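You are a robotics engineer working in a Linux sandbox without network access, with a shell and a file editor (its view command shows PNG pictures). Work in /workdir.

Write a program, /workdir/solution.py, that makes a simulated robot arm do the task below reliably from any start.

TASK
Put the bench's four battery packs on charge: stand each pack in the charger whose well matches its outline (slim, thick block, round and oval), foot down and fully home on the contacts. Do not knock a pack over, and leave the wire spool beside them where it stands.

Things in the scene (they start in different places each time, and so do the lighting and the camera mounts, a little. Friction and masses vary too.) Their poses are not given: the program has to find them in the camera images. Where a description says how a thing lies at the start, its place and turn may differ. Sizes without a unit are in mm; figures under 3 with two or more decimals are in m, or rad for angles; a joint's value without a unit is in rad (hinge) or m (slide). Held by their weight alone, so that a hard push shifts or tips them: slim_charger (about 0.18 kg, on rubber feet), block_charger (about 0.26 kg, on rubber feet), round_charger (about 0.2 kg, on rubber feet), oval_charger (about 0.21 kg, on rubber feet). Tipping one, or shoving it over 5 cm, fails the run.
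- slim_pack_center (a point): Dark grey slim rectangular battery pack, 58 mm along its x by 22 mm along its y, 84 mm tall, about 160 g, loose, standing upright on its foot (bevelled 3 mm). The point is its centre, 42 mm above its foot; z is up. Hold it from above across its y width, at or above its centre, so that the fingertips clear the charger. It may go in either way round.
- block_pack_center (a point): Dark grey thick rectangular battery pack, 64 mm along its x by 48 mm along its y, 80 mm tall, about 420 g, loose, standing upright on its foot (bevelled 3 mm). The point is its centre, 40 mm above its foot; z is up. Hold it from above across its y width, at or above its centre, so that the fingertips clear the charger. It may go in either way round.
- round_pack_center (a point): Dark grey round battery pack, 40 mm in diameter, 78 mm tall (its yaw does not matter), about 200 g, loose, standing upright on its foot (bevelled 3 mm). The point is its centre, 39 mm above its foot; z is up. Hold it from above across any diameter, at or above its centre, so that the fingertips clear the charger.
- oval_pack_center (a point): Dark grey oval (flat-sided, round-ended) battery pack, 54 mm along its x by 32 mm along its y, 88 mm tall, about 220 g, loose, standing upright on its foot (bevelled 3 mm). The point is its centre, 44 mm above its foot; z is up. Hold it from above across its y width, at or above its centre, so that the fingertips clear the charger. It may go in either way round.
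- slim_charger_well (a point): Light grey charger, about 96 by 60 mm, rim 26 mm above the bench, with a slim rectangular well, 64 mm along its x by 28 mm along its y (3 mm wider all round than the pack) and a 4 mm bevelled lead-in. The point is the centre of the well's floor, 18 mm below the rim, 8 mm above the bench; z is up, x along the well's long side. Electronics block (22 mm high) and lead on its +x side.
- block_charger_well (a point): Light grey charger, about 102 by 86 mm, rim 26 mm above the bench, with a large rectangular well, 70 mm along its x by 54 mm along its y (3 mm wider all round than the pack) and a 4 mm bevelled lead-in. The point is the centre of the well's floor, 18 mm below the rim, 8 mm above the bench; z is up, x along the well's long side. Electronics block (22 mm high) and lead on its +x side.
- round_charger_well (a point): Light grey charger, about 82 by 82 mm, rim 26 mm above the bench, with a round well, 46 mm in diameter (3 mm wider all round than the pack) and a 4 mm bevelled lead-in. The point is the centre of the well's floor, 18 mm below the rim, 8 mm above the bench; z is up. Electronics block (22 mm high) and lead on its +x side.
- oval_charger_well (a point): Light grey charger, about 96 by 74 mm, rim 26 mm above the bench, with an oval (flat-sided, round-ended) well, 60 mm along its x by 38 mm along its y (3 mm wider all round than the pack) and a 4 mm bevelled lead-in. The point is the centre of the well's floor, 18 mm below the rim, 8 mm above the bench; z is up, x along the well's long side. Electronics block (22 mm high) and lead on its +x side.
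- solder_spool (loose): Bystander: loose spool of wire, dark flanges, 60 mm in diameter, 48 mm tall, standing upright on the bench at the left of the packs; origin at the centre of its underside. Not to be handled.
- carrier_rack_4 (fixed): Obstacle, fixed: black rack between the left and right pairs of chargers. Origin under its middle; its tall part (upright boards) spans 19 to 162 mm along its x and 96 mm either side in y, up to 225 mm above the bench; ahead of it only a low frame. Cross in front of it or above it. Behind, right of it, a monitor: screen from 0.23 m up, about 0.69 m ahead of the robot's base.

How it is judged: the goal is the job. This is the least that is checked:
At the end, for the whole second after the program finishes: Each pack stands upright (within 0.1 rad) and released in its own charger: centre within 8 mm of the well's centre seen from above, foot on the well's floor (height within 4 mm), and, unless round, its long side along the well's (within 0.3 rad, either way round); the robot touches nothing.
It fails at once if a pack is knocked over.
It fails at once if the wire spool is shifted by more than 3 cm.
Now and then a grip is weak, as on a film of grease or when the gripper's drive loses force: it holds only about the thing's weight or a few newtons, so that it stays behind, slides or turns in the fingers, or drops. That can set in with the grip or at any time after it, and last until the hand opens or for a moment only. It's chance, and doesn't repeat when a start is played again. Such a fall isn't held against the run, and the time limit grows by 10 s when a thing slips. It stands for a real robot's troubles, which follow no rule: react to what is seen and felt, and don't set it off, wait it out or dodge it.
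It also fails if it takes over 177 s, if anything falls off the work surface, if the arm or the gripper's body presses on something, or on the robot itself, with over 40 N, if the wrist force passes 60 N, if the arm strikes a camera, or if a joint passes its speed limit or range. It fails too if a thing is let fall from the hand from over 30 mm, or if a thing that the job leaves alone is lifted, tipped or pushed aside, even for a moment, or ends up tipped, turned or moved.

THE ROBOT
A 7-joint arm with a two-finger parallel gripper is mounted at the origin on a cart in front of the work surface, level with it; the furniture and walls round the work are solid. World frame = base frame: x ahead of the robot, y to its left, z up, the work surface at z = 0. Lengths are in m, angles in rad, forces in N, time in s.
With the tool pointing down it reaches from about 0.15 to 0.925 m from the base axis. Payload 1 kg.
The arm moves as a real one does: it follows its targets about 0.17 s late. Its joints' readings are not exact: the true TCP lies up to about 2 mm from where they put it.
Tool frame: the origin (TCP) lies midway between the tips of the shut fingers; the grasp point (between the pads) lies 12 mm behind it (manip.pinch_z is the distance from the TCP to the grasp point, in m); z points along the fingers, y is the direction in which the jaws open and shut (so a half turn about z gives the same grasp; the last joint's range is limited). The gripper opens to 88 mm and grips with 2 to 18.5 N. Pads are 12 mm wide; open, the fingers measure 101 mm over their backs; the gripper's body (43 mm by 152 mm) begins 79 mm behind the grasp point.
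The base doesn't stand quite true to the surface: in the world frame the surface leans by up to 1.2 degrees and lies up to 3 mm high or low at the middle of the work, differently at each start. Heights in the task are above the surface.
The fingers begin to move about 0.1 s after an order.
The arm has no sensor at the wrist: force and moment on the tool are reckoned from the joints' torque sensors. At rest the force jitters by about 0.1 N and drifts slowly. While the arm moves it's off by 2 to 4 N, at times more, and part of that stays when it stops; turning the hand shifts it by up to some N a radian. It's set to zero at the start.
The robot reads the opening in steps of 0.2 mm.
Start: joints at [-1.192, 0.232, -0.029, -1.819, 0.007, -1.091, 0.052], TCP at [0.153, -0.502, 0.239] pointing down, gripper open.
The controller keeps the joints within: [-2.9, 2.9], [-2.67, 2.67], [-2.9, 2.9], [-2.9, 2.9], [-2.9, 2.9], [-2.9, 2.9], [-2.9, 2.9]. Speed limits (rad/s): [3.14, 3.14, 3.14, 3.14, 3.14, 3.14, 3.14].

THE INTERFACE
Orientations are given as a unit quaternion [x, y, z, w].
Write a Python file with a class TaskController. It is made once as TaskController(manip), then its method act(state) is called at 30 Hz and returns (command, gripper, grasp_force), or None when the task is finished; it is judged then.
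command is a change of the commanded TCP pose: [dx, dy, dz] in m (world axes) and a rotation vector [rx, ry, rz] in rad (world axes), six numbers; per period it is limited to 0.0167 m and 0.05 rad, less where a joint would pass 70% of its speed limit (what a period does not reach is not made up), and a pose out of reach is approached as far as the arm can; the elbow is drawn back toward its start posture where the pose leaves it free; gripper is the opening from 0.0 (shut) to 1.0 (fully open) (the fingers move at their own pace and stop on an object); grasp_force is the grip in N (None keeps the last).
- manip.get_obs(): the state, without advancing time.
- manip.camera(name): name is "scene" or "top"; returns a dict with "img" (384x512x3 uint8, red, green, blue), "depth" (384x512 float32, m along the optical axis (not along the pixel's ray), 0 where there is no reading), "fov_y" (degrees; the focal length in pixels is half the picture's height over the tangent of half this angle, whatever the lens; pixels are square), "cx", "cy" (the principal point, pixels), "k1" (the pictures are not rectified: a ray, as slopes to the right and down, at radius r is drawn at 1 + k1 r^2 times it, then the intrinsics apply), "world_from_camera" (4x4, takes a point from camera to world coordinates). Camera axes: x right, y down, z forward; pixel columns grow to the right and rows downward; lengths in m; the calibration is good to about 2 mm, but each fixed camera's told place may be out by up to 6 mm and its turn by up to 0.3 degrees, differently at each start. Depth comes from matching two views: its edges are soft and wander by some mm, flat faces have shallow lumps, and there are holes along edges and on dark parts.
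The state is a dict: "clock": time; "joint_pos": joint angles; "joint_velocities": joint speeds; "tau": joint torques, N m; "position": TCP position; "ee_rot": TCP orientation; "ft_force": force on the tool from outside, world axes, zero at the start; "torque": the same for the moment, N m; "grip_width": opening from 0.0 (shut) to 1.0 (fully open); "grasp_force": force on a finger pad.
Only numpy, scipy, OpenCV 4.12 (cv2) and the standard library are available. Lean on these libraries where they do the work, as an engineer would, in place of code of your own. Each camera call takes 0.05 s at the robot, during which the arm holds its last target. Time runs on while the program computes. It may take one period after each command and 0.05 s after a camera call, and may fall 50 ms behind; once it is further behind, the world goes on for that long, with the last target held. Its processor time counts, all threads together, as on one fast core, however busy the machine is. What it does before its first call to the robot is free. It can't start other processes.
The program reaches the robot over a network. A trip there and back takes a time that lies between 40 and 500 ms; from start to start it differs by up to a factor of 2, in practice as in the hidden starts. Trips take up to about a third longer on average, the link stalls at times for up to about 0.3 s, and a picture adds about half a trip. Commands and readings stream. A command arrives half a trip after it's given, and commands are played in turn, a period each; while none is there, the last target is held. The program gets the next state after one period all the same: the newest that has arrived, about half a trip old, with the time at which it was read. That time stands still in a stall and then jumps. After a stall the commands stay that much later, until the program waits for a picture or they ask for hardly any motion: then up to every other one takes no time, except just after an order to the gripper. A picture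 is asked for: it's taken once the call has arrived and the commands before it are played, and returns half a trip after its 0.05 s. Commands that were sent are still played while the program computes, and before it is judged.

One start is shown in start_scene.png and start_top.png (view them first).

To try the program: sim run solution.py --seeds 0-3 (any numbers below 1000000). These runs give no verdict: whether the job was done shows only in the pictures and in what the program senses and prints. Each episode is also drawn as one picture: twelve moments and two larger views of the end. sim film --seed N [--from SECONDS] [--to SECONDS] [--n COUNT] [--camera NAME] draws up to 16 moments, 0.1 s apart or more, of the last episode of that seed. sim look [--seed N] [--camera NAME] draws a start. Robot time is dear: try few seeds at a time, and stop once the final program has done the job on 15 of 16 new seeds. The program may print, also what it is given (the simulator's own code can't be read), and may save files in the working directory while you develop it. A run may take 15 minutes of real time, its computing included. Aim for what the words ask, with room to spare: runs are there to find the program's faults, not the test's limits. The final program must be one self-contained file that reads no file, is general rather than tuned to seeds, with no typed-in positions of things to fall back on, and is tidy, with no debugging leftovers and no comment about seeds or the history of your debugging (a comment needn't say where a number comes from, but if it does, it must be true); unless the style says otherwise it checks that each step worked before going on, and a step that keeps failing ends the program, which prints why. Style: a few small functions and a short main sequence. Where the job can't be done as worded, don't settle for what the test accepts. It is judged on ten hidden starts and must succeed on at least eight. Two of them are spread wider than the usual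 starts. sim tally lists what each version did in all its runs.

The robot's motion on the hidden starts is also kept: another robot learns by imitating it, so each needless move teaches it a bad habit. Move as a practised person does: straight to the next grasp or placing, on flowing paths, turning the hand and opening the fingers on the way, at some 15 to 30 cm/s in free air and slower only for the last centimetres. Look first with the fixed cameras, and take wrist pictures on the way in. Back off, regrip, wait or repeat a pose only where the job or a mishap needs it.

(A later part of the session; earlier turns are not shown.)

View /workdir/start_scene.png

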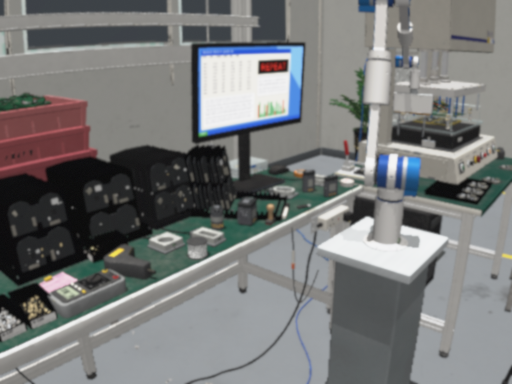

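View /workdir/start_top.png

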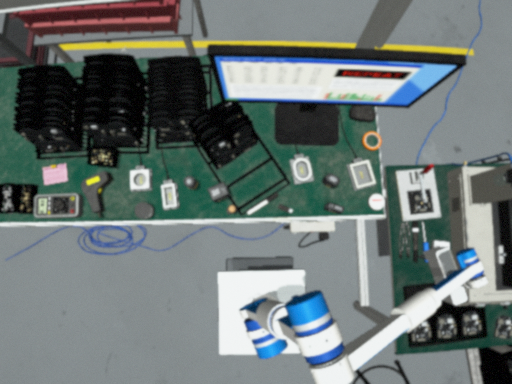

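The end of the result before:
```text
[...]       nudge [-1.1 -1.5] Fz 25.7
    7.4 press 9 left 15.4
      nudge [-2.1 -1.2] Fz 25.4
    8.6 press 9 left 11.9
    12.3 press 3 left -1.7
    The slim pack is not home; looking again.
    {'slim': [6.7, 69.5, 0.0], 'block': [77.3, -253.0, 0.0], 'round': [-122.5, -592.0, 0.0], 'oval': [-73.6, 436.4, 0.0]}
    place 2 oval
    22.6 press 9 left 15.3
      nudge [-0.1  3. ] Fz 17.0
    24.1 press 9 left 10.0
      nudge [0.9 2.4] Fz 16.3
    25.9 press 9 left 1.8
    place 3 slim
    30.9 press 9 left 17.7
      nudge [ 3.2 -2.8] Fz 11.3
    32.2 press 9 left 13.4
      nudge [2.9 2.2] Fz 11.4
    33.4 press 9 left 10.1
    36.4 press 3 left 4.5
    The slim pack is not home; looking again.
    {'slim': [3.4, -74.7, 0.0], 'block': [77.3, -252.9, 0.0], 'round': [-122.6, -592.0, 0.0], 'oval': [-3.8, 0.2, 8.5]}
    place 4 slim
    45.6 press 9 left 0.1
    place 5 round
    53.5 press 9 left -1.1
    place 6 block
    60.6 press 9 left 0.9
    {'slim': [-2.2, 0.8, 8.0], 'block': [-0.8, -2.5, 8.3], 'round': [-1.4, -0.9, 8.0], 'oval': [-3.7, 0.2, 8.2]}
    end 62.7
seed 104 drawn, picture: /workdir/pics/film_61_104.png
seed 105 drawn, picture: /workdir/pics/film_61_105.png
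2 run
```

```bash
cd /workdir && cat -n solution.py
```

```bash
cd /workdir && cat hook.py; sim tally | tail -30; ls
```

```text
     1	"""Stand four battery packs in their chargers.
     2	
     3	Packs and chargers are found in the top camera by fitting their outlines. The camera's mounting
     4	error is measured on the blue cap of the robot's own wrist. Planning is done in the bench frame
     5	(z = 0 on the mat); a flat pose is (x, y, yaw) and a hand pose is (x, y, z, yaw).
     6	"""
     7	from collections import namedtuple
     8	from itertools import permutations, product
     9	
    10	import cv2
    11	import numpy as np
    12	from scipy import ndimage
    13	from scipy.optimize import least_squares, linear_sum_assignment
    14	from scipy.spatial import ConvexHull
    15	from scipy.spatial.transform import Rotation
    16	from scipy.special import expit
    17	
    18	# Outlines are (length, width, corner radius); the label's fourth figure is its offset along x.
    19	Kind = namedtuple("Kind", "outline height mass label base rim")
    20	KINDS = {
    21	    "slim": Kind((.058, .022, .003), .084, .16, (.029, .015, .002, .010), (.096, .060, .002), (.088, .052, .002)),
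    22	    "block": Kind((.064, .048, .003), .080, .42, (.030, .024, .002, .010), (.102, .086, .002), (.094, .078, .002)),
    23	    "round": Kind((.040, .040, .020), .078, .20, (.020, .020, .010, 0), (.082, .082, .002), (.074, .074, .002)),
    24	    "oval": Kind((.054, .032, .016), .088, .22, (.030, .018, .009, 0), (.096, .074, .002), (.088, .066, .033)),
    25	}
    26	# A grasp: the pack's outline in the hand's axes, and the hand's yaws (no place_yaw if it cannot serve the well).
    27	Grasp = namedtuple("Grasp", "outline pick_yaw place_yaw")
    28	
    29	RIM, FLOOR = 0.026, 0.008                       # heights of a well's rim and floor
    30	RACK = 0.23                                     # height kept clear over the racks
    31	AREA = np.array([[0.28, -0.58], [0.72, 0.62]])  # the part of the bench that is searched
    32	CELL = 0.003                                    # grid of the maps over AREA
    33	
    34	DT, SPEED, CREEP, ACCEL, TURN_RATE = 1 / 30, 0.28, 0.03, 0.7, 1.4
    35	STROKE, GRIP, FINGER_GAP = 0.088, 18.5, 0.009
    36	SENSOR_BACK = 0.178                             # the moment is given about a point this far behind the TCP
    37	CRUISE = 0.11                                   # least TCP height for moving sideways
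    38	SLIDE = 0.04                                    # how much lower a pack may hang after sliding in the fingers
    39	SEATED = 0.006                                  # a stop this close to the expected height is the floor
    40	BLOCKED = 100                                   # cost of a hand pose that meets an obstacle
    41	TRIES, ROUNDS = 3, 8                            # tries per grip or insertion; looks at the whole bench
    42	
    43	# The wrist cap, as measured in the pictures: a drum on joint 6's axis with a tail toward the elbow.
    44	CAP_BACK, CAP_RADIUS, CAP_TAIL = 0.2875, 0.0202, ((-0.010, -0.024), (0.010, -0.024))
    45	CAP_END, CAP_STRIPE, CAP_ROOT = -0.0777, (-0.0617, -0.0527), -0.0487
    46	
    47	
    48	class GiveUp(Exception):
    49	    """The job cannot go on."""
    50	
    51	
    52	# ---------------------------------------------------------------- geometry
    53	
    54	def rigid(rotation, translation):
    55	    return np.block([[rotation.as_matrix(), np.reshape(translation, (3, 1))], [0, 0, 0, 1]])
    56	
    57	
    58	def apply(transform, points):
    59	    return points @ transform[:3, :3].T + transform[:3, 3]
    60	
    61	
    62	def prism(outline, *heights):
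    63	    """Corner points of a rounded rectangle at each of the heights."""
    64	    length, width, radius = outline
    65	    arc = np.linspace(0, np.pi / 2, 6 if radius > 0.005 else 2)
    66	    quarter = np.c_[length / 2 + radius * (np.cos(arc) - 1), width / 2 + radius * (np.sin(arc) - 1)]
    67	    ring = np.vstack([quarter, quarter[::-1] * [-1, 1], -quarter, quarter[::-1] * [1, -1]])
    68	    return np.vstack([np.c_[ring, np.full(len(ring), z)] for z in heights])
    69	
    70	
    71	def put(solid, pose):
    72	    c, s = np.cos(pose[2]), np.sin(pose[2])
    73	    return solid @ [[c, s, 0], [-s, c, 0], [0, 0, 1]] + [pose[0], pose[1], 0]
    74	
    75	
    76	def distance(a, b):
    77	    """Distance as seen from above."""
    78	    return np.linalg.norm(np.asarray(a)[..., :2] - b[:2], axis=-1)
    79	
    80	
    81	def grown(outline, margin):
    82	    length, width, radius = outline
    83	    return length + 2 * margin, width + 2 * margin, radius + margin * (radius > 0.005)
    84	
    85	
    86	# ---------------------------------------------------------------- perception
    87	
    88	class View:
    89	    """One or more pictures from a camera, averaged, with their 3-D points in a chosen frame."""
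    90	
    91	    def __init__(self, shots, frame=np.eye(4)):
    92	        shot, depths = shots[0], np.array([s["depth"] for s in shots])
    93	        depth = depths.sum(0) / np.maximum((depths > 0).sum(0), 1)
    94	        self.img = np.mean([s["img"] for s in shots], axis=0, dtype=np.float32)
    95	        self.focal = len(depth) / 2 / np.tan(np.radians(shot["fov_y"]) / 2)
    96	        self.centre, self.k1 = np.array([shot["cx"], shot["cy"]]), shot["k1"]
    97	        self.pose = np.linalg.inv(frame) @ shot["world_from_camera"]
    98	        self.pixels = np.dstack(np.indices(depth.shape)[::-1])
    99	        drawn = slope = (self.pixels - self.centre) / self.focal
   100	        for _ in range(4):
   101	            slope = drawn / (1 + self.k1 * (slope[..., :1] ** 2 + slope[..., 1:] ** 2))
   102	        self.points = apply(self.pose, np.dstack([slope * depth[..., None], depth]))
   103	        self.valid = depth > 0
   104	        self.in_area = self.valid & ((self.points[..., :2] > AREA[0]) & (self.points[..., :2] < AREA[1])).all(-1)
   105	        self.height = cv2.medianBlur(np.float32(self.points[..., 2] * self.valid), 3)
   106	        self.green = self.in_area & (self.img[..., 1] > 1.15 * self.img[..., 0] + 3)
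   107	
   108	    def project(self, points):
   109	        local = (points - self.pose[:3, 3]) @ self.pose[:3, :3]
   110	        slope = local[..., :2] / local[..., 2:]
   111	        return slope * (1 + self.k1 * (slope ** 2).sum(-1, keepdims=True)) * self.focal + self.centre
   112	
   113	    def outside(self, solid, pixels):
   114	        """How far, in pixels, each pixel lies outside a convex solid's silhouette."""
   115	        edges = ConvexHull(self.project(solid)).equations
   116	        return (pixels @ edges[:, :2].T + edges[:, 2]).max(-1)
   117	
   118	    def cover(self, solid, pixels):
   119	        """The share of each pixel that the solid covers, blur included."""
   120	        return expit(-2 * self.outside(solid, pixels))
   121	
   122	    def near(self, solid, margin):
   123	        """The pixels within a margin of the silhouette, as coordinates and as an index."""
   124	        corners = self.project(solid)
   125	        (u0, v0), (u1, v1) = np.maximum([corners.min(0) - margin, corners.max(0) + margin + 2], 0).astype(int)
   126	        pixels = self.pixels[v0:v1, u0:u1].reshape(-1, 2)
   127	        pixels = pixels[self.outside(solid, pixels) < margin]
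   128	        return pixels, tuple(pixels.T[::-1])
   129	
   130	
   131	def unexplained(layers, values):
   132	    """What is left of the pixel values when each layer is given its best shade."""
   133	    basis = np.column_stack(layers)
   134	    return values - basis @ np.linalg.lstsq(basis, values, rcond=None)[0]
   135	
   136	
   137	def refine(misfit, guess, unit=(0.001, 0.001, 0.03)):
   138	    fit = least_squares(lambda step: misfit(guess + step * unit), np.zeros(len(guess)),
   139	                        loss="soft_l1", f_scale=0.08, x_scale=3, ftol=1e-3, max_nfev=12)
   140	    return guess + fit.x * unit, fit.cost / len(fit.fun)
   141	
   142	
   143	def bench_frame(view):
   144	    """The plane of the green mat, in the view's frame."""
   145	    x, y, z = view.points[view.green & (abs(view.height) < 0.04)][::5].T
   146	    a, b, c = least_squares(lambda k: k[0] * x + k[1] * y + k[2] - z, np.zeros(3), loss="cauchy", f_scale=0.003).x
   147	    return rigid(Rotation.from_rotvec([b, -a, 0]), [0, 0, c])
   148	
   149	
   150	def pack_layers(kind, bottom, top):
   151	    """Silhouette, top face and label; the label is drawn at both ends, as either may be right."""
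   152	    labels = [prism(kind.label[:3], top) + [x, 0, 0] for x in {kind.label[3], -kind.label[3]}]
   153	    return [prism(kind.outline, bottom, top - 0.004), prism(kind.outline, top - 0.004)] + labels
   154	
   155	
   156	def fit_pack(view, kind, pose):
   157	    """Fit a pack on the mat, against the background that is seen around it."""
   158	    layers = pack_layers(kind, 0.002, kind.height)
   159	    for _ in range(2):
   160	        pixels, at = view.near(put(layers[0], pose), 4)
   161	        red, green, blue = view.img[at].T / (0.5 * np.median(view.img[at][:, 1]))
   162	        colour = np.c_[np.maximum(green - red, 0), blue]
   163	        clear = view.outside(put(layers[0], pose), pixels) > 1.5
   164	        weight = np.exp(-((pixels[:, None] - pixels[clear]) ** 2).sum(-1) / 4) + 1e-12
   165	        weight /= weight.sum(1, keepdims=True)
   166	        behind = weight @ colour[clear]
   167	        trust = 1 / (1 + np.maximum(behind[:, 1] - 2, 0) ** 2 * 4)
   168	        tall = expit((view.height[at] - kind.height + 0.012) / 0.004)
   169	
   170	        def misfit(trial):
   171	            cover = [view.cover(put(layer, trial), pixels) for layer in layers]
   172	            tint, shade = (colour - behind * (1 - cover[0][:, None])).T * trust
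   173	            return np.r_[tint, unexplained(cover * trust, shade), 0.3 * (cover[1] - tall)]
   174	
   175	        pose, _ = refine(misfit, pose)
   176	    return pose
   177	
   178	
   179	def fit_pack_in_well(view, kind, pose, well):
   180	    """Fit a pack against its charger; of a start at the given pose and one at the well, the better counts."""
   181	    layers = pack_layers(kind, RIM, FLOOR + kind.height)
   182	    pixels, at = view.near(put(layers[0], pose), 3)
   183	    grey = view.img[at][:, 2] / np.percentile(view.img[at][:, 2], 95)
   184	    behind = [np.ones(len(pixels))] + [view.cover(put(layer, well), pixels) for layer in charger_layers(kind)]
   185	
   186	    def misfit(trial):
   187	        cover = [view.cover(put(layer, trial), pixels) for layer in layers]
   188	        return unexplained(cover + [layer * (1 - cover[0]) for layer in behind], grey)
   189	
   190	    return min((refine(misfit, np.r_[start[:2], well[2]]) for start in (pose, well)), key=lambda fit: fit[1])[0]
   191	
   192	
   193	def find_packs(view, wells):
   194	    """Poses and foot heights of the packs that are seen standing, told apart by their tops' size and height."""
   195	    labels, _ = ndimage.label((view.height > 0.062) & ~ndimage.binary_dilation(view.height > 0.13, iterations=4))
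   196	    blobs, sizes = [], []
   197	    for i, box in enumerate(ndimage.find_objects(labels), 1):
   198	        points = view.points[box][(labels[box] == i) & view.in_area[box]]
   199	        if 50 < len(points) < 450:
   200	            top = np.percentile(points[:, 2], 70) + 0.002
   201	            points = points[points[:, 2] > top - 0.022, :2]
   202	            spread, axes = np.linalg.eigh(np.cov(points.T))
   203	            pose = np.r_[points.mean(0), np.arctan2(axes[1, 1], axes[0, 1])]
   204	            raised = any(distance(pose, well) < 0.035 for well in wells.values())
   205	            blobs.append((pose, top, raised))
   206	            sizes.append(np.r_[3.8 * np.sqrt(spread[::-1]), top - FLOOR * raised])
   207	    wanted = np.array([kind.outline[:2] + (kind.height,) for kind in KINDS.values()])
   208	    error = np.minimum(np.linalg.norm(wanted[:, None] - np.reshape(sizes, (-1, 3)), axis=2), 0.024)
   209	    packs, feet = {}, {}
   210	    for i, j in zip(*linear_sum_assignment(error)):
   211	        (name, kind), (pose, top, raised) = list(KINDS.items())[i], blobs[j]
   212	        if error[i, j] < 0.024:
   213	            packs[name] = fit_pack_in_well(view, kind, pose, wells[name]) if raised else fit_pack(view, kind, pose)
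   214	            feet[name] = max(top - kind.height, FLOOR) if raised else 0.0
   215	    return packs, feet
   216	
   217	
   218	def charger_layers(kind):
   219	    """Base plate, top of the rim, mouth of the well and outer wall."""
   220	    return [prism(kind.base, 0.002, 0.011), prism(kind.rim, RIM),
   221	            prism(grown(kind.outline, 0.005), RIM), prism(kind.rim, 0.011, RIM)]
   222	
   223	
   224	def fit_charger(view, kind, pose):
   225	    pixels, at = view.near(put(prism((0.104, 0.088, 0.002), 0, RIM), pose), 2)
   226	    grey = view.img[at][:, 2] / np.percentile(view.img[at][:, 2], 95)
   227	    layers = charger_layers(kind)
   228	    return refine(lambda trial: unexplained(
   229	        [np.ones(len(pixels))] + [view.cover(put(layer, trial), pixels) for layer in layers], grey), pose)
   230	
   231	
   232	def charger_pattern(kind, yaw, half):
   233	    pattern = np.zeros((2 * half + 1,) * 2, np.float32)
   234	    for layer, shade in zip(charger_layers(kind), (0.5, 1, 0.6)):
   235	        corners = put(layer, (0, 0, yaw))[:, 1::-1] / CELL + half
   236	        cv2.fillConvexPoly(pattern, cv2.convexHull(np.int32(corners * 16)), shade, shift=4)
   237	    return cv2.GaussianBlur(pattern, (0, 0), 1)
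   238	
   239	
   240	def find_chargers(view, known):
   241	    """Poses of the empty wells: match patterns on a plan view at rim height, then fit the best spots."""
   242	    half, yaws = 22, np.radians(np.arange(-90, 90, 10))
   243	    x, y = np.meshgrid(*[np.arange(a - half * CELL, b + half * CELL, CELL) for a, b in AREA.T], indexing="ij")
   244	    source = np.float32(view.project(np.dstack([x, y, np.full_like(x, RIM)])))
   245	    plan = cv2.remap(view.img.min(2) * (abs(view.height - 0.01) < 0.035), source, None, cv2.INTER_LINEAR)
   246	    scores = np.array([[cv2.matchTemplate(plan, charger_pattern(kind, yaw, half), cv2.TM_CCOEFF_NORMED)
   247	                        for yaw in yaws] for kind in KINDS.values()])
   248	    best = scores.max((0, 1))
   249	    spots = np.argwhere((best == ndimage.maximum_filter(best, 31)) & (best > 0.7))
   250	    spots = sorted(spots, key=lambda spot: -best[tuple(spot)])[:len(KINDS)]
   251	    fits = [[fit_charger(view, kind, np.r_[AREA[0] + CELL * np.array([i, j]), yaws[score[:, i, j].argmax()]])
   252	             for i, j in spots] for kind, score in zip(KINDS.values(), scores)]
   253	    pairs = zip(*linear_sum_assignment([[cost for _, cost in row] for row in fits]))
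   254	    found = {list(KINDS)[i]: fits[i][j][0] for i, j in pairs if not known or best[tuple(spots[j])] > 0.85}
   255	    return {name: pose for name, pose in found.items() if distance(pose, known.get(name, pose)) < 0.05}
< truncated lines 256-425 >
... return zip(yaws, sum(cost * (headroom(heights, points, poses) < -0.005) for heights, cost in maps))
   426	
   427	    options = []
   428	    for quarter, skew in product((0, 1), (0, -0.2, 0.2, -0.4, 0.4)):
   429	        along, across = (width, length) if quarter else (length, width)
   430	        outline = (along, across + 0.012 * abs(skew), radius)
   431	        for a, tight in yaws_at(bench.packs[name], quarter * np.pi / 2 + skew, outline):
   432	            cost = abs(a - hand[3]) + 10 * quarter + 20 * abs(skew) + 2 * tight
   433	            ends = [] if skew else yaws_at(bench.wells[name], quarter * np.pi / 2, outline)
   434	            options += [(cost + 1.2 * abs(b - a) + tight_b, Grasp(outline, a, b)) for b, tight_b in ends]
   435	            options.append((cost + 40, Grasp(outline, a, None)))
   436	    cost, grasp = min(options, key=lambda option: option[0])
   437	    if cost > 2 * BLOCKED:
   438	        raise GiveUp(f"there is no room for the hand at the {name} pack")
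   439	    return grasp
   440	
   441	
   442	def next_pack(names, packs, wells, hand):
   443	    """The first pack of the order with the least empty travel."""
   444	    def travel(order):
   445	        stops = [hand] + [wells[name] for name in order]
   446	        return sum(distance(packs[name], stop) for name, stop in zip(order, stops))
   447	
   448	    return min(permutations(names), key=travel)[0]
   449	
   450	
   451	# ---------------------------------------------------------------- the robot
   452	
   453	class Robot:
   454	    """Moves the hand in the bench frame. Methods that take time are generators of commands."""
   455	
   456	    def __init__(self, manip):
   457	        self.manip, self.state = manip, manip.get_obs()
   458	        self.position, self.rotation = np.array(self.state["position"]), Rotation.from_quat(self.state["ee_rot"])
   459	        self.opening = STROKE
   460	        self.sightings, self.seen_bench, self.bench = [], None, None
   461	
   462	    def look(self, count=1):
   463	        """Take top pictures with the arm at rest, and refine the camera's calibration with them."""
   464	        shots = [self.manip.camera("top") for _ in range(count)]
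   465	        view, self.state = View(shots), self.manip.get_obs()
   466	        if self.seen_bench is None:
   467	            self.seen_bench = bench_frame(view)
   468	        self.sightings += filter(None, [sight_wrist(view, self.state)])
   469	        self.bench = camera_correction(self.sightings, view.pose[:3, 3]) @ self.seen_bench
   470	        return shots
   471	
   472	    def pose(self):
   473	        """The commanded hand pose; its yaw is unwrapped about the arm's direction."""
   474	        x, y, z = apply(np.linalg.inv(self.bench), self.position)
   475	        axis = self.bench[:3, :3].T @ self.rotation.apply([1, 0, 0])
   476	        return np.array([x, y, z, np.arctan2(y, x) + np.angle(complex(*axis[:2]) / complex(x, y))])
   477	
   478	    def height(self):
   479	        """The measured height of the TCP."""
   480	        return apply(np.linalg.inv(self.bench), self.state["position"])[2]
   481	
   482	    def wrench(self):
   483	        return np.r_[self.state["ft_force"], self.state["torque"]]
   484	
   485	    def holds(self):
   486	        return self.state["grip_width"] * STROKE > 0.015
   487	
   488	    def holds_firmly(self, width):
   489	        return abs(self.state["grip_width"] * STROKE - width) < 0.007 and self.state["grasp_force"] > 0.85 * GRIP
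   490	
   491	    def step(self, pose=None):
   492	        """One period toward a hand pose, or at rest."""
   493	        command = np.zeros(6)
   494	        if pose is not None:
   495	            rotation = Rotation.from_matrix(self.bench[:3, :3]) * Rotation.from_euler("xz", [np.pi, pose[3]])
   496	            turn = (rotation * self.rotation.inv()).as_rotvec()
   497	            move = apply(self.bench, pose[:3]) - self.position
   498	            command = np.r_[move * 0.016 / max(np.linalg.norm(move), 0.016), turn * 0.049 / max(np.linalg.norm(turn), 0.049)]
   499	            self.position, self.rotation = self.position + command[:3], Rotation.from_rotvec(command[3:]) * self.rotation
   500	        self.state = yield command, min(self.opening / STROKE, 1.0), GRIP
   501	
   502	    def wait(self, seconds):
   503	        for _ in range(round(seconds / DT)):
   504	            yield from self.step()
   505	
   506	    def follow(self, path, end_speed=0.0, opening=None, proceed=lambda: True):
   507	        """Follow a path, setting the fingers' opening once they have left the start behind.
   508	
   509	        Brakes along the path and returns False as soon as proceed() is false."""
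   510	        poses = timed(path, end_speed)
   511	        for i, pose in enumerate(poses):
   512	            if opening is not None and distance(pose, path[0]) > 0.01:
   513	                self.opening = opening
   514	            yield from self.step(pose)
   515	            if not proceed():
   516	                for k in i + np.cumsum(np.linspace(0.9, 0.1, 6)):
   517	                    yield from self.step(np.array([np.interp(k, range(len(poses)), column) for column in poses.T]))
   518	                return False
   519	        return True
   520	
   521	    def shift(self, offset):
   522	        yield from self.follow(np.linspace(self.pose(), self.pose() + np.r_[offset, 0], 20))
   523	
   524	    def move_fingers(self, start, end):
   525	        for self.opening in np.linspace(start, end, int(abs(end - start) / 0.003) + 2)[1:]:
   526	            yield from self.step()
   527	
   528	
   529	# ---------------------------------------------------------------- the job
   530	
   531	def reach(robot, bench, hand, width):
   532	    """Go to the hand pose, opening the fingers on the way to fit a pack of that width."""
   533	    opening = width + 2 * FINGER_GAP
   534	    points = np.vstack([hand_points(opening), hand_points(robot.opening)])
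   535	    yield from robot.follow(plan(robot.pose(), hand, bench.obstacles(), points, 0.012), opening=opening)
   536	
   537	
   538	def grip(robot, width):
   539	    """Close on the pack, calibrating the camera at this spot meanwhile; says whether the hold is firm."""
   540	    yield from robot.wait(0.1)
   541	    yield from robot.move_fingers(robot.opening, width - 0.004)
   542	    robot.opening = 0
   543	    yield from robot.step()
   544	    robot.look()
   545	    for _ in range(20):
   546	        if robot.holds_firmly(width):
   547	            return True
   548	        yield from robot.step()
   549	    return False
   550	
   551	
   552	def release(robot, width):
   553	    yield from robot.move_fingers(width, width + 2 * FINGER_GAP)
   554	
   555	
   556	def carry(robot, bench, name, load, hand, proceed, end_speed=CREEP):
   557	    """Take the held pack, whose foot is the ring of points load, to a hand pose without leaving the bench."""
   558	    start = robot.pose()
   559	    front = AREA[0, 0] + CELL * np.argmax(bench.mat.mean(1) > 0.3)
   560	    path = plan(start, hand, bench.obstacles(name), np.vstack([hand_points(np.ptp(load[:, 1])), load]), 0.02,
   561	                min(start[0], hand[0], front + 0.06) - 0.003)
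   562	    return (yield from robot.follow(path, end_speed, proceed=proceed))
   563	
   564	
   565	def press(robot, hand, firmness):
   566	    """Lower the held pack toward a hand pose until something stops it, then take the pressure off.
   567	
   568	    Well above that pose it takes a force of firmness to count as a stop. Returns the height that
   569	    is left, and the last force and moment felt before the contact."""
   570	    pose, lifts, untouched = robot.pose(), [], robot.wrench()
   571	    while not lifts or pose[2] > hand[2] - 0.009:
   572	        pose[:2] += 0.4 * (hand[:2] - pose[:2])
   573	        pose[2] -= DT * np.clip(3 * (pose[2] - hand[2]), CREEP / 3, CREEP)
   574	        yield from robot.step(pose)
   575	        lifts.append(robot.wrench()[2])
   576	        push = lifts[-1] - np.median(lifts[:15])
   577	        if push < 1.5:
   578	            untouched = robot.wrench()
   579	        elif push > (3 if robot.height() - hand[2] < SEATED else firmness):
   580	            break
   581	    pose[2] = robot.height() - 0.001
   582	    yield from robot.step(pose)
   583	    return robot.height() - hand[2], untouched
   584	
   585	
   586	def nudge(contact, outline, hand):
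   587	    """A small step away from where the pack's foot touches, which is found from the contact's moment."""
   588	    lever = SENSOR_BACK + hand[2] - FLOOR
   589	    touch = (np.array([-contact[4], contact[3]]) - lever * contact[:2]) / max(contact[2], 9)
   590	    side = put(np.r_[touch, 0], (0, 0, -hand[3]))[:2] / outline[:2] * 2
   591	    return put(np.r_[-0.003 * np.clip(side, -1, 1), 0], (0, 0, hand[3]))
   592	
   593	
   594	def insert(robot, outline, hand):
   595	    """Lower the pack into the well below it, easing it off the lead-in if it sticks; says whether it went home."""
   596	    left, untouched = yield from press(robot, hand, 9)
   597	    for _ in range(TRIES - 1):
   598	        if not (SEATED < left < RIM - FLOOR + SEATED and robot.holds()):
   599	            break
   600	        felt = []
   601	        for _ in range(4):
   602	            felt.append(robot.wrench() - untouched)
   603	            yield from robot.step()
   604	        step = nudge(max(felt, key=lambda wrench: wrench[2]), outline, hand)
   605	        hand = hand + np.r_[step, 0]
   606	        yield from robot.shift(step + [0, 0, 0.004])
   607	        yield from robot.wait(0.2)
   608	        left, untouched = yield from press(robot, hand, 9)
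   609	    return left < SEATED and robot.holds()
   610	
   611	
   612	def place(robot, bench, name, outline, hand):
   613	    """Carry the pack to the hand pose that seats it; says whether it went home.
   614	
   615	    Far from any sighting of the wrist, the camera is first calibrated above the well."""
   616	    above = hand + [0, 0, RIM - FLOOR + 0.008, 0]
   617	    unsighted = all(distance(at, hand) > 0.35 for at, _ in robot.sightings)
   618	    if not (yield from carry(robot, bench, name, prism(outline, FLOOR - hand[2]), above,
   619	                             lambda: robot.holds_firmly(outline[1]), 0 if unsighted else CREEP)):
   620	        return False
   621	    if unsighted:
   622	        yield from robot.wait(0.25)
   623	        robot.look()
   624	    return (yield from insert(robot, outline, hand))
   625	
   626	
   627	def set_down(robot, bench, name, outline, hang):
   628	    """Stand the pack on the bare mat, allowing for its having slid in the fingers."""
   629	    hand = robot.pose()
   630	    above = np.r_[bench.bare_spot(name, hand), hang + SLIDE, hand[3]]
   631	    if (yield from carry(robot, bench, name, prism(outline, -hang - SLIDE / 2), above, robot.holds)):
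   632	        yield from press(robot, above - [0, 0, SLIDE, 0], 3)
   633	
   634	
   635	def transfer(robot, bench, name):
   636	    """Move one pack to its well, or failing that to the mat; says whether it went home.
   637	
   638	    If the grip weakens just as the pack is lifted, it is put straight back and gripped again."""
   639	    pack, well, foot = bench.packs[name], bench.wells[name], bench.feet[name]
   640	    hang = KINDS[name].height / 2 + 0.008 - robot.manip.pinch_z
   641	    outline, pick_yaw, place_yaw = choose_grasp(bench, name, robot.pose(), hang)
   642	    grasp, width, home = np.r_[pack[:2], foot + hang, pick_yaw], outline[1], False
   643	    yield from reach(robot, bench, grasp, width)
   644	    for _ in range(TRIES):
   645	        if (yield from grip(robot, width)):
   646	            lifted_from, hang = robot.pose(), robot.height() - foot
   647	            if place_yaw is not None and not foot:
   648	                offset = (pack[:2] - lifted_from[:2]) @ [np.cos(pick_yaw), np.sin(pick_yaw)]
   649	                seat = put(np.array([-offset, 0, FLOOR + hang]), (*well[:2], place_yaw))
   650	                home = yield from place(robot, bench, name, outline, np.r_[seat, place_yaw])
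   651	            if home or not robot.holds():
   652	                break
   653	            if place_yaw is None or foot or np.linalg.norm((robot.pose() - lifted_from)[:3]) > SLIDE:
   654	                yield from set_down(robot, bench, name, outline, hang)
   655	                break
   656	            yield from press(robot, lifted_from, 3)
   657	        if not robot.holds():
   658	            break
   659	        yield from release(robot, width)
   660	        yield from robot.shift((grasp - robot.pose())[:3])
   661	    yield from release(robot, width)
   662	    if home:
   663	        bench.packs[name], bench.feet[name] = well, FLOOR
   664	    return home
   665	
   666	
   667	def withdraw(robot, bench):
   668	    """Up and back, out of the top camera's way."""
   669	    start = robot.pose()
   670	    goal = np.r_[0.23, start[1], max(start[2], CRUISE), start[3]]
   671	    yield from robot.follow(plan(start, goal, bench.obstacles(), hand_points(robot.opening), 0.02, lift=0))
   672	    yield from robot.wait(0.25)
   673	
   674	
   675	def job(robot):
   676	    """Look, move the packs that are not seated, and look again until all four are seen home."""
   677	    wells = {}
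   678	    for _ in range(ROUNDS):
   679	        shots = robot.look(2)
   680	        bench = Bench(View(shots, robot.seen_bench), robot.pose(), wells)
   681	        wells, todo = bench.wells, [name for name in bench.packs if not bench.seated(name)]
   682	        if not todo:
   683	            if len(bench.packs) < len(KINDS):
   684	                raise GiveUp(f"not seen standing anywhere: {sorted(KINDS.keys() - bench.packs.keys())}")
   685	            return
   686	        while todo:
   687	            name = next_pack(todo, bench.packs, wells, robot.pose())
   688	            if not (yield from transfer(robot, bench, name)):
   689	                print(f"The {name} pack is not home; looking again.")
   690	                break
   691	            todo.remove(name)
   692	        yield from withdraw(robot, bench)
   693	    raise GiveUp(f"the packs were not all seen home after {ROUNDS} looks")
   694	
   695	
   696	class TaskController:
   697	    def __init__(self, manip):
   698	        self.robot = Robot(manip)
   699	        self.script, self.started = job(self.robot), False
   700	
   701	    def act(self, state):
   702	        try:
   703	            command, self.started = self.script.send(state if self.started else None), True
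   704	            return command
   705	        except StopIteration:
   706	            return None
   707	        except GiveUp as reason:
   708	            print("Stopped:", reason)
   709	            return None
```

```text

import pickle as _pk, os as _os, time as _t
class _M:
    def __init__(s,m,L): s.m=m; s.pinch_z=m.pinch_z; s.L=L
    def get_obs(s): return s.m.get_obs()
    def camera(s,n):
        c=s.m.camera(n); s.L['shots'].append((n,c,s.m.get_obs())); return c
_TC=TaskController
class TaskController(_TC):
    def __init__(s,m):
        s.L={'shots':[],'log':[]}; s.m=m; super().__init__(_M(m,s.L)); s.tail=None
    def act(s,st):
        if s.tail is None:
            try: c=super().act(st)
            except Exception:
                import traceback; print(traceback.format_exc()); c=None
            s.L['log'].append((st,c,s.robot.position.copy(),None,s.robot.bench))
            if c is not None: return c
            print('end',round(st['clock'],1)); s.tail=iter(())
        c=next(s.tail,None)
        if c is None:
            s.L['final']=[x[1] for x in s.L['shots'][-2:]]; s.L['final_scene']=s.m.camera('scene'); s.L['seen']=s.robot.seen_bench; s.L['sight']=s.robot.sightings
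            key=round(s.L['shots'][0][1]['world_from_camera'][0,3]*1e6)
            _pk.dump(s.L,open(f'/workdir/runs/r{len(_os.listdir("/workdir/runs")):03d}_{key}.pkl','wb'))
        return c
    def away(s):
        p=s.robot.position; o=s.robot.opening/STROKE
        for d,n in(([0,0,max(.2-p[2],0)],12),([.24-p[0],0,0],30),([0,0,0],12)):
            for _ in range(n): yield np.r_[np.array(d)/n,0,0,0],o,GRIP
_press=press
def press(robot,hand,f):
    r=yield from _press(robot,hand,f); print(round(robot.state['clock'],1),'press',f,'left',round(r[0]*1e3,1)); return r
_B=Bench
class Bench(_B):
    def __init__(s,*a):
        super().__init__(*a); print({n:(np.r_[(s.packs[n]-s.wells[n])[:2],s.feet[n]]*1e3).round(1).tolist() for n in s.packs})
_nudge=nudge
def nudge(c,o,h):
    r=_nudge(c,o,h); print('  nudge',(r[:2]*1e3).round(1),'Fz',c[2].round(1)); return r
version 1, dump.py: 8 runs, on seeds 0-7; peak wrist force 0 N, highest fall 0 mm, largest shift of a thing to be left alone 0 mm
version 2, probe.py: 1 runs, on seeds 0; peak wrist force 0 N, highest fall 0 mm, largest shift of a thing to be left alone 0 mm
version 3, dev.py: 2 runs, on seeds 0-1; peak wrist force 37 N, highest fall 0 mm, largest shift of a thing to be left alone 0 mm
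version 4, dev.py: 6 runs, on seeds 2-7; peak wrist force 42 N, highest fall 3 mm, largest shift of a thing to be left alone 0 mm
version 5, dev2.py: 4 runs, on seeds 3,6-8; peak wrist force 38 N, highest fall 1 mm, largest shift of a thing to be left alone 0 mm
version 6, dump.py: 24 runs, on seeds 100-123; peak wrist force 0 N, highest fall 0 mm, largest shift of a thing to be left alone 0 mm
version 7, dev.py: 4 runs, on seeds 5,7,113,119; peak wrist force 22 N, highest fall 0 mm, largest shift of a thing to be left alone 0 mm
version 8, dev.py: 8 runs, on seeds 100-103,107,110,122-123; peak wrist force 26 N, highest fall 0 mm, largest shift of a thing to be left alone 0 mm
version 9, dev2.py: 2 runs, on seeds 104-105; peak wrist force 34 N, highest fall 6 mm, largest shift of a thing to be left alone 0 mm
version 10, dev2.py: 2 runs, on seeds 104-105; peak wrist force 33 N, highest fall 1 mm, largest shift of a thing to be left alone 0 mm
The program as it stands hasn't run.
a.png
ana.py
b.png
cal.py
cap.py
cap2.py
ct.py
data
dev.py
dev2.py
dump.py
exp.py
hand
hands.pkl
hook.py
inject.py
off.py
per.py
pics
probe.py
rk.py
runs
solution.py
start_scene.png
start_top.png
starts
tr.py
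tru.py
truth
u.py
v.py
v2.py
v3.py
v4.py
v5.py
v6.py
```

```bash
cd /workdir && sed -n 255,426p solution.py; awk 'length>120{print FILENAME": "FNR": "length}' solution.py; python -m pyflakes solution.py
```

```text
    return {name: pose for name, pose in found.items() if distance(pose, known.get(name, pose)) < 0.05}


def sight_wrist(view, state):
    """Where the joints put the wrist cap and how far from there the camera sees it; None if unseen."""
    pitch, roll = state["joint_pos"][5:]
    wrist = rigid(Rotation.from_quat(state["ee_rot"]) * Rotation.from_rotvec([0, 0, -roll]), state["position"])
    wrist = wrist @ rigid(Rotation.from_rotvec([0, -pitch, 0]), [0, 0, -CAP_BACK])

    def drum(*stations, arc=np.linspace(0, 2 * np.pi, 20, endpoint=False), tail=()):
        ring = [(CAP_RADIUS * np.sin(a), -CAP_RADIUS * np.cos(a)) for a in arc] + list(tail)
        return apply(wrist, np.array([[x, y, z] for y in stations for x, z in ring]))

    cap, end = drum(CAP_ROOT, CAP_END, tail=CAP_TAIL), drum(CAP_END, tail=CAP_TAIL)
    layers = [cap] + [drum(*CAP_STRIPE, arc=np.linspace(a, a + 0.7, 3)) for a in (0.16, 0.86)]
    if (view.pose[:3, 3] - end.mean(0)) @ wrist[:3, 1] < 0:
        layers.append(end)
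    blue = view.img @ [-0.5, -0.5, 1]
    _, at = view.near(cap, 8)
    core = (blue[at] > max(0.7 * blue[at].max(initial=0), 40)) & view.valid[at]
    if core.sum() < 20:
        return None
    shift = np.median(view.points[at][core], axis=0) - drum(CAP_END + 0.010, arc=[-pitch])[0]
    outward = view.project(end.mean(0)) - view.project(cap.mean(0))
    for _ in range(2):
        pixels, at = view.near(cap + shift, 3)
        free = (pixels - view.project(drum(np.mean(CAP_STRIPE), arc=[-pitch])[0] + shift)) @ outward > 0
        pixels, tint = pixels[free], blue[at][free] / blue[at].max()
        shift[:2], _ = refine(lambda xy: unexplained(
            [np.ones(len(pixels))] + [view.cover(layer + np.r_[xy, shift[2]], pixels) for layer in layers], tint),
            shift[:2], 0.001)
    _, at = view.near(cap + shift, -3)
    x, _, z = apply(np.linalg.inv(wrist), view.points[at][view.valid[at]] - shift).T
    ray = view.pose[:3, 3] - cap.mean(0)
    shift += ray / np.linalg.norm(ray) * np.median(np.hypot(x, z) - CAP_RADIUS)
    return (cap.mean(0), shift) if np.linalg.norm(shift) < 0.025 else None


def camera_correction(sightings, camera):
    """The small shift, turn and stretch about the camera that best undo the sighted shifts."""
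    def motion(k):
        stretch = 1 + 0.003 * k[6] + 0.002 * k[7] * np.array([1, 1, 0])
        linear = Rotation.from_rotvec(0.003 * k[3:6]).as_matrix() * stretch
        return np.block([[linear, (0.004 * k[:3] + camera - linear @ camera)[:, None]], [0, 0, 0, 1]])

    def misfit(k):
        errors = [(apply(motion(k), at + shift) - at) / [0.0007, 0.0007, 0.0015] for at, shift in sightings]
        return np.concatenate([k] + errors)

    return motion(least_squares(misfit, np.zeros(8)).x)


# ---------------------------------------------------------------- planning

def cells(points):
    size = np.int32((AREA[1] - AREA[0]) / CELL)
    return tuple(np.moveaxis(np.clip(np.int32((points[..., :2] - AREA[0]) / CELL), 0, size), -1, 0))


def widened(grid, margin):
    return cv2.dilate(np.float32(grid), cv2.getStructuringElement(cv2.MORPH_ELLIPSE, (2 * round(margin / CELL) + 1,) * 2))


class Bench:
    """What one top view shows: the wells, the packs, everything else's height, and the bare mat."""

    def __init__(self, view, hand, known_wells):
        self.wells = {**known_wells, **find_chargers(view, known_wells)}
        if len(self.wells) < len(KINDS):
            raise GiveUp(f"no charger found for {sorted(KINDS.keys() - self.wells.keys())}")
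        self.packs, self.feet = find_packs(view, self.wells)
        keep = view.in_area & (abs(view.height - view.points[..., 2]) < 0.01)
        keep &= (distance(view.points, hand) > 0.12) | (view.height < hand[2] - 0.02)
        for name, pose in self.packs.items():
            keep[view.near(put(prism(KINDS[name].outline, 0, KINDS[name].height + self.feet[name]), pose), 3)[1]] = False
        heights, mat = np.zeros((2, *np.add(cells(AREA[1]), 1)), np.float32)
        np.maximum.at(heights, cells(view.points[keep]), view.points[keep][:, 2])
        mat[cells(view.points[view.green & (abs(view.height) < 0.008)])] = 1
        heights, self.mat = (cv2.morphologyEx(grid, cv2.MORPH_CLOSE, np.ones((3, 3))) for grid in (heights, mat))
        # The racks' boards lean back, but all that lies above their footprint is solid.
        racks = (heights > 0.04) * widened(heights > 0.15, 0.03)
        self.fixed = np.maximum(heights, RACK * widened(racks, 0.003))

    def obstacles(self, without=None, margin=0.021):
        """The height map with the packs drawn in and everything widened by the margin."""
        heights = self.fixed.copy()
        for name in self.packs.keys() - {without}:
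            ring = np.column_stack(cells(put(prism(KINDS[name].outline, 0), self.packs[name]))[::-1])
            cv2.fillConvexPoly(heights, cv2.convexHull(ring), KINDS[name].height + self.feet[name])
        return widened(heights, margin)

    def bare_spot(self, name, hand):
        """The nearest place on the mat with room for the pack and the hand that holds it."""
        bare = (widened(1 - self.mat, 0.036) == 0) & (self.obstacles(name, 0.06) < 0.04) & (self.obstacles(name, 0.09) < 0.12)
        spots = AREA[0] + CELL * np.argwhere(bare)
        if not len(spots):
            raise GiveUp(f"there is no room to put the {name} pack down")
        return spots[distance(spots, hand).argmin()]

    def seated(self, name):
        return distance(self.packs[name], self.wells[name]) < 0.008 and abs(self.feet[name] - FLOOR) < 0.007


def hand_points(opening):
    """Points on the underside of the hand's body and fingers, relative to the TCP."""
    body = [(x, y, 0.09) for x in (-0.022, 0, 0.022) for y in np.linspace(-0.076, 0.076, 11)]
    fingers = [(x, side * (opening / 2 + y), 0) for x in (-0.006, 0.006) for y in (0, 0.008) for side in (-1, 1)]
    return np.vstack([body, fingers])


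def headroom(heights, points, poses):
    """Least height of the points above the map, for each hand pose."""
    turned = np.exp(1j * poses[:, 3:]) * (points[:, 0] + 1j * points[:, 1])
    under = heights[cells(np.dstack([turned.real, turned.imag]) + poses[:, None, :2])]
    return (poses[:, 2:3] + points[:, 2] - under).min(1)


def arch(start, goal, rise, drop, bow):
    """A rounded path up to height rise, across (bowed toward the robot) and down from height drop."""
    share = np.linspace(0, 1, 21)[:, None]
    across = start + share * (goal - start)
    across[:, 0] -= bow * np.sin(np.pi * share[:, 0])
    across[:, 2] = np.linspace(rise, drop, 21)
    corners = np.vstack([start, across, goal])
    along = np.r_[0, np.cumsum(np.linalg.norm(np.diff(corners, axis=0) * [1, 1, 1, 0.05], axis=1))]
    even = np.linspace(0, along[-1], int(along[-1] / 0.004) + 2)
    path = np.column_stack([np.interp(even, along, column) for column in corners.T])
    path = np.pad(path, ((20, 20), (0, 0)), "reflect", reflect_type="odd")
    return ndimage.gaussian_filter1d(path, 4, axis=0)[20:-20]


def plan(start, goal, heights, points, clearance, least_x=0.0, lift=0.025):
    """The shortest arch that keeps clear of the obstacles wherever it is not moving straight up or down."""
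    span = distance(goal, start)
    steps = np.arange(0, 0.22, 0.025)
    options = product(max(start[2], CRUISE) + steps, goal[2] + lift + steps, (0, 0.04, 0.08, 0.13))
    for option in sorted(options, key=lambda o: o[0] + o[1] + np.linalg.norm([span, o[0] - o[1], 2.5 * o[2]])):
        path = arch(start, goal, *option)
        aside = np.min([np.linalg.norm((path - end) * [1, 1, 0, 0.03], axis=1) for end in (start, goal)], axis=0)
        if path[:, 0].min() > least_x and (headroom(heights, points, path[aside > 0.003]) > clearance).all():
            return path
    raise GiveUp("no free path")


def timed(path, end_speed=0.0):
    """The path sampled once a period, slowing for bends, turns of the hand and both ends."""
    steps = np.diff(path, axis=0)
    length = np.maximum(np.linalg.norm(steps[:, :3], axis=1), abs(steps[:, 3]) * SPEED / TURN_RATE) + 1e-9
    along = np.r_[0, np.cumsum(length)]
    bend = np.linalg.norm(np.gradient(np.gradient(path[:, :3], along, axis=0), along, axis=0), axis=1)
    limit = np.minimum(SPEED ** 2, 1.5 * ACCEL / (bend + 1e-6))
    limit[[0, -1]] = 0, end_speed ** 2
    speed = np.sqrt((limit + 2 * ACCEL * abs(along[:, None] - along)).min(1))
    clock = np.r_[0, np.cumsum(2 * length / (speed[1:] + speed[:-1]))]
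    ticks = np.linspace(0, clock[-1], int(clock[-1] / DT) + 2)[1:]
    return np.column_stack([np.interp(ticks, clock, column) for column in path.T])


def choose_grasp(bench, name, hand, hang):
    """The grasp with room for the hand at pack and well, within joint 7's range and with the least turning.

    Across the pack's width is best. Where the hand has no room for that, it goes across the length,
    or askew, which only serves to stand the pack somewhere better."""
    length, width, radius = KINDS[name].outline
    maps = [(bench.obstacles(name, margin), cost) for margin, cost in ((0, BLOCKED), (0.009, 25), (0.018, 1), (0.027, 1))]

    def yaws_at(pose, turn, outline):
        yaws = pose[2] + turn + np.arange(-3 * np.pi, 3 * np.pi, np.pi / (12 if name == "round" else 1))
        yaws = yaws[abs(yaws - np.arctan2(pose[1], pose[0])) < 2.3]
        points, poses = hand_points(outline[1] + 2 * FINGER_GAP), np.array([[*pose[:2], hang, yaw] for yaw in yaws])
        return zip(yaws, sum(cost * (headroom(heights, points, poses) < -0.005) for heights, cost in maps))

solution.py: 315: 122
solution.py: 329: 121
solution.py: 348: 126
solution.py: 419: 122
solution.py: 498: 125
solution.py: 499: 121
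```

```bash
cd /workdir && python - <<'E'
s=open('solution.py').read()
def r(a,b):
    global s
    assert s.count(a)==1,a
    s=s.replace(a,b)
r("""    return cv2.dilate(np.float32(grid), cv2.getStructuringElement(cv2.MORPH_ELLIPSE, (2 * round(margin / CELL) + 1,) * 2))
""","""    disc = cv2.getStructuringElement(cv2.MORPH_ELLIPSE, (2 * round(margin / CELL) + 1,) * 2)
    return cv2.dilate(np.float32(grid), disc)
""")
r("""            keep[view.near(put(prism(KINDS[name].outline, 0, KINDS[name].height + self.feet[name]), pose), 3)[1]] = False
""","""            _, at = view.near(put(prism(KINDS[name].outline, 0, KINDS[name].height + self.feet[name]), pose), 3)
            keep[at] = False
""")
r("""        bare = (widened(1 - self.mat, 0.036) == 0) & (self.obstacles(name, 0.06) < 0.04) & (self.obstacles(name, 0.09) < 0.12)
        spots = AREA[0] + CELL * np.argwhere(bare)
""","""        roomy = (self.obstacles(name, 0.06) < 0.04) & (self.obstacles(name, 0.09) < 0.12)
        spots = AREA[0] + CELL * np.argwhere(roomy & (widened(1 - self.mat, 0.036) == 0))
""")
r("""    maps = [(bench.obstacles(name, margin), cost) for margin, cost in ((0, BLOCKED), (0.009, 25), (0.018, 1), (0.027, 1))]
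""","""    cost_of_margin = {0: BLOCKED, 0.009: 25, 0.018: 1, 0.027: 1}
    maps = [(bench.obstacles(name, margin), cost) for margin, cost in cost_of_margin.items()]
""")
r("""            command = np.r_[move * 0.016 / max(np.linalg.norm(move), 0.016), turn * 0.049 / max(np.linalg.norm(turn), 0.049)]
            self.position, self.rotation = self.position + command[:3], Rotation.from_rotvec(command[3:]) * self.rotation
""","""            command = np.r_[capped(move, MAX_MOVE), capped(turn, MAX_TURN)]
            self.position = self.position + command[:3]
            self.rotation = Rotation.from_rotvec(command[3:]) * self.rotation
""")
r("""def grown(outline""","""def capped(vector, length):
    return vector * length / max(np.linalg.norm(vector), length)


def grown(outline""")
r("""STROKE, GRIP, FINGER_GAP""","""MAX_MOVE, MAX_TURN = 0.016, 0.049               # per period, just inside the controller's limits
STROKE, GRIP, FINGER_GAP""")
open('solution.py','w').write(s)
E
awk 'length>120{print FNR": "length}' solution.py; cat solution.py hook.py > dev.py; sim run dev.py --seeds 200-203
```

```text
seed 200: ran (33.96 s, 1.02 s of it while the program computed)
  peaks (forces smoothed over 0.04 s; joint_speed as a share of its limit): {'wrist_N': 24.31, 'joint_speed': 0.48}
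  printed:
    {'slim': [-110.3, -109.4, 0.0], 'block': [-135.4, 505.9, 0.0], 'round': [-120.7, 7.6, 0.0], 'oval': [-97.5, -382.9, 0.0]}
    6.8 press 9 left 0.4
    15.0 press 9 left 0.4
    21.2 press 9 left 0.5
    28.8 press 9 left 0.1
    {'slim': [-0.5, -1.4, 8.0], 'block': [2.1, 0.1, 8.0], 'round': [1.8, -0.3, 8.0], 'oval': [0.3, 0.2, 8.0]}
    end 31.2
seed 201: ran (34.37 s, 1.03 s of it while the program computed)
  peaks (forces smoothed over 0.04 s; joint_speed as a share of its limit): {'wrist_N': 26.72, 'joint_speed': 0.47}
  printed:
    {'slim': [-61.8, 419.2, 0.0], 'block': [-110.3, 86.9, 0.0], 'round': [-130.0, -807.8, 0.0], 'oval': [-154.4, -94.4, 0.0]}
    10.4 press 9 left -0.2
    16.5 press 9 left 5.8
    23.7 press 9 left 0.7
    29.4 press 9 left 0.6
    {'slim': [0.1, -0.5, 8.0], 'block': [0.2, -0.1, 8.6], 'round': [-1.1, -2.4, 8.0], 'oval': [0.6, -0.4, 8.7]}
    end 31.7
seed 202: ran (35.72 s, 1.06 s of it while the program computed)
  peaks (forces smoothed over 0.04 s; joint_speed as a share of its limit): {'wrist_N': 15.83, 'joint_speed': 0.42}
  printed:
    {'slim': [-63.7, -236.8, 0.0], 'block': [-56.5, -290.6, 0.0], 'round': [-74.8, -219.0, 0.0], 'oval': [15.0, 216.8, 0.0]}
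    7.1 press 9 left -0.3
    13.6 press 9 left 1.1
    19.1 press 3 left -5.7
    24.6 press 9 left -0.1
    31.1 press 9 left 0.1
    {'slim': [-1.2, -2.0, 8.0], 'block': [0.6, 1.2, 8.0], 'round': [-0.8, 1.7, 8.0], 'oval': [0.5, 0.7, 8.0]}
    end 33.2
seed 203: ran (34.49 s, 0.96 s of it while the program computed)
  peaks (forces smoothed over 0.04 s; joint_speed as a share of its limit): {'wrist_N': 21.38, 'joint_speed': 0.43}
  printed:
    {'slim': [-21.4, -403.7, 0.0], 'block': [-84.4, 116.7, 0.0], 'round': [-156.6, -25.0, 0.0], 'oval': [-151.4, 421.7, 0.0]}
    7.7 press 9 left 0.6
    15.7 press 9 left -0.8
    21.9 press 9 left -0.3
    29.2 press 9 left 0.2
    {'slim': [1.2, -0.5, 8.0], 'block': [2.9, 0.8, 8.5], 'round': [1.3, -2.4, 8.0], 'oval': [0.4, -0.5, 8.1]}
    end 31.7
seed 200 drawn, picture: /workdir/pics/film_65_200.png
seed 201 drawn, picture: /workdir/pics/film_65_201.png
seed 202 drawn, picture: /workdir/pics/film_65_202.png
seed 203 drawn, picture: /workdir/pics/film_65_203.png
4 run
```

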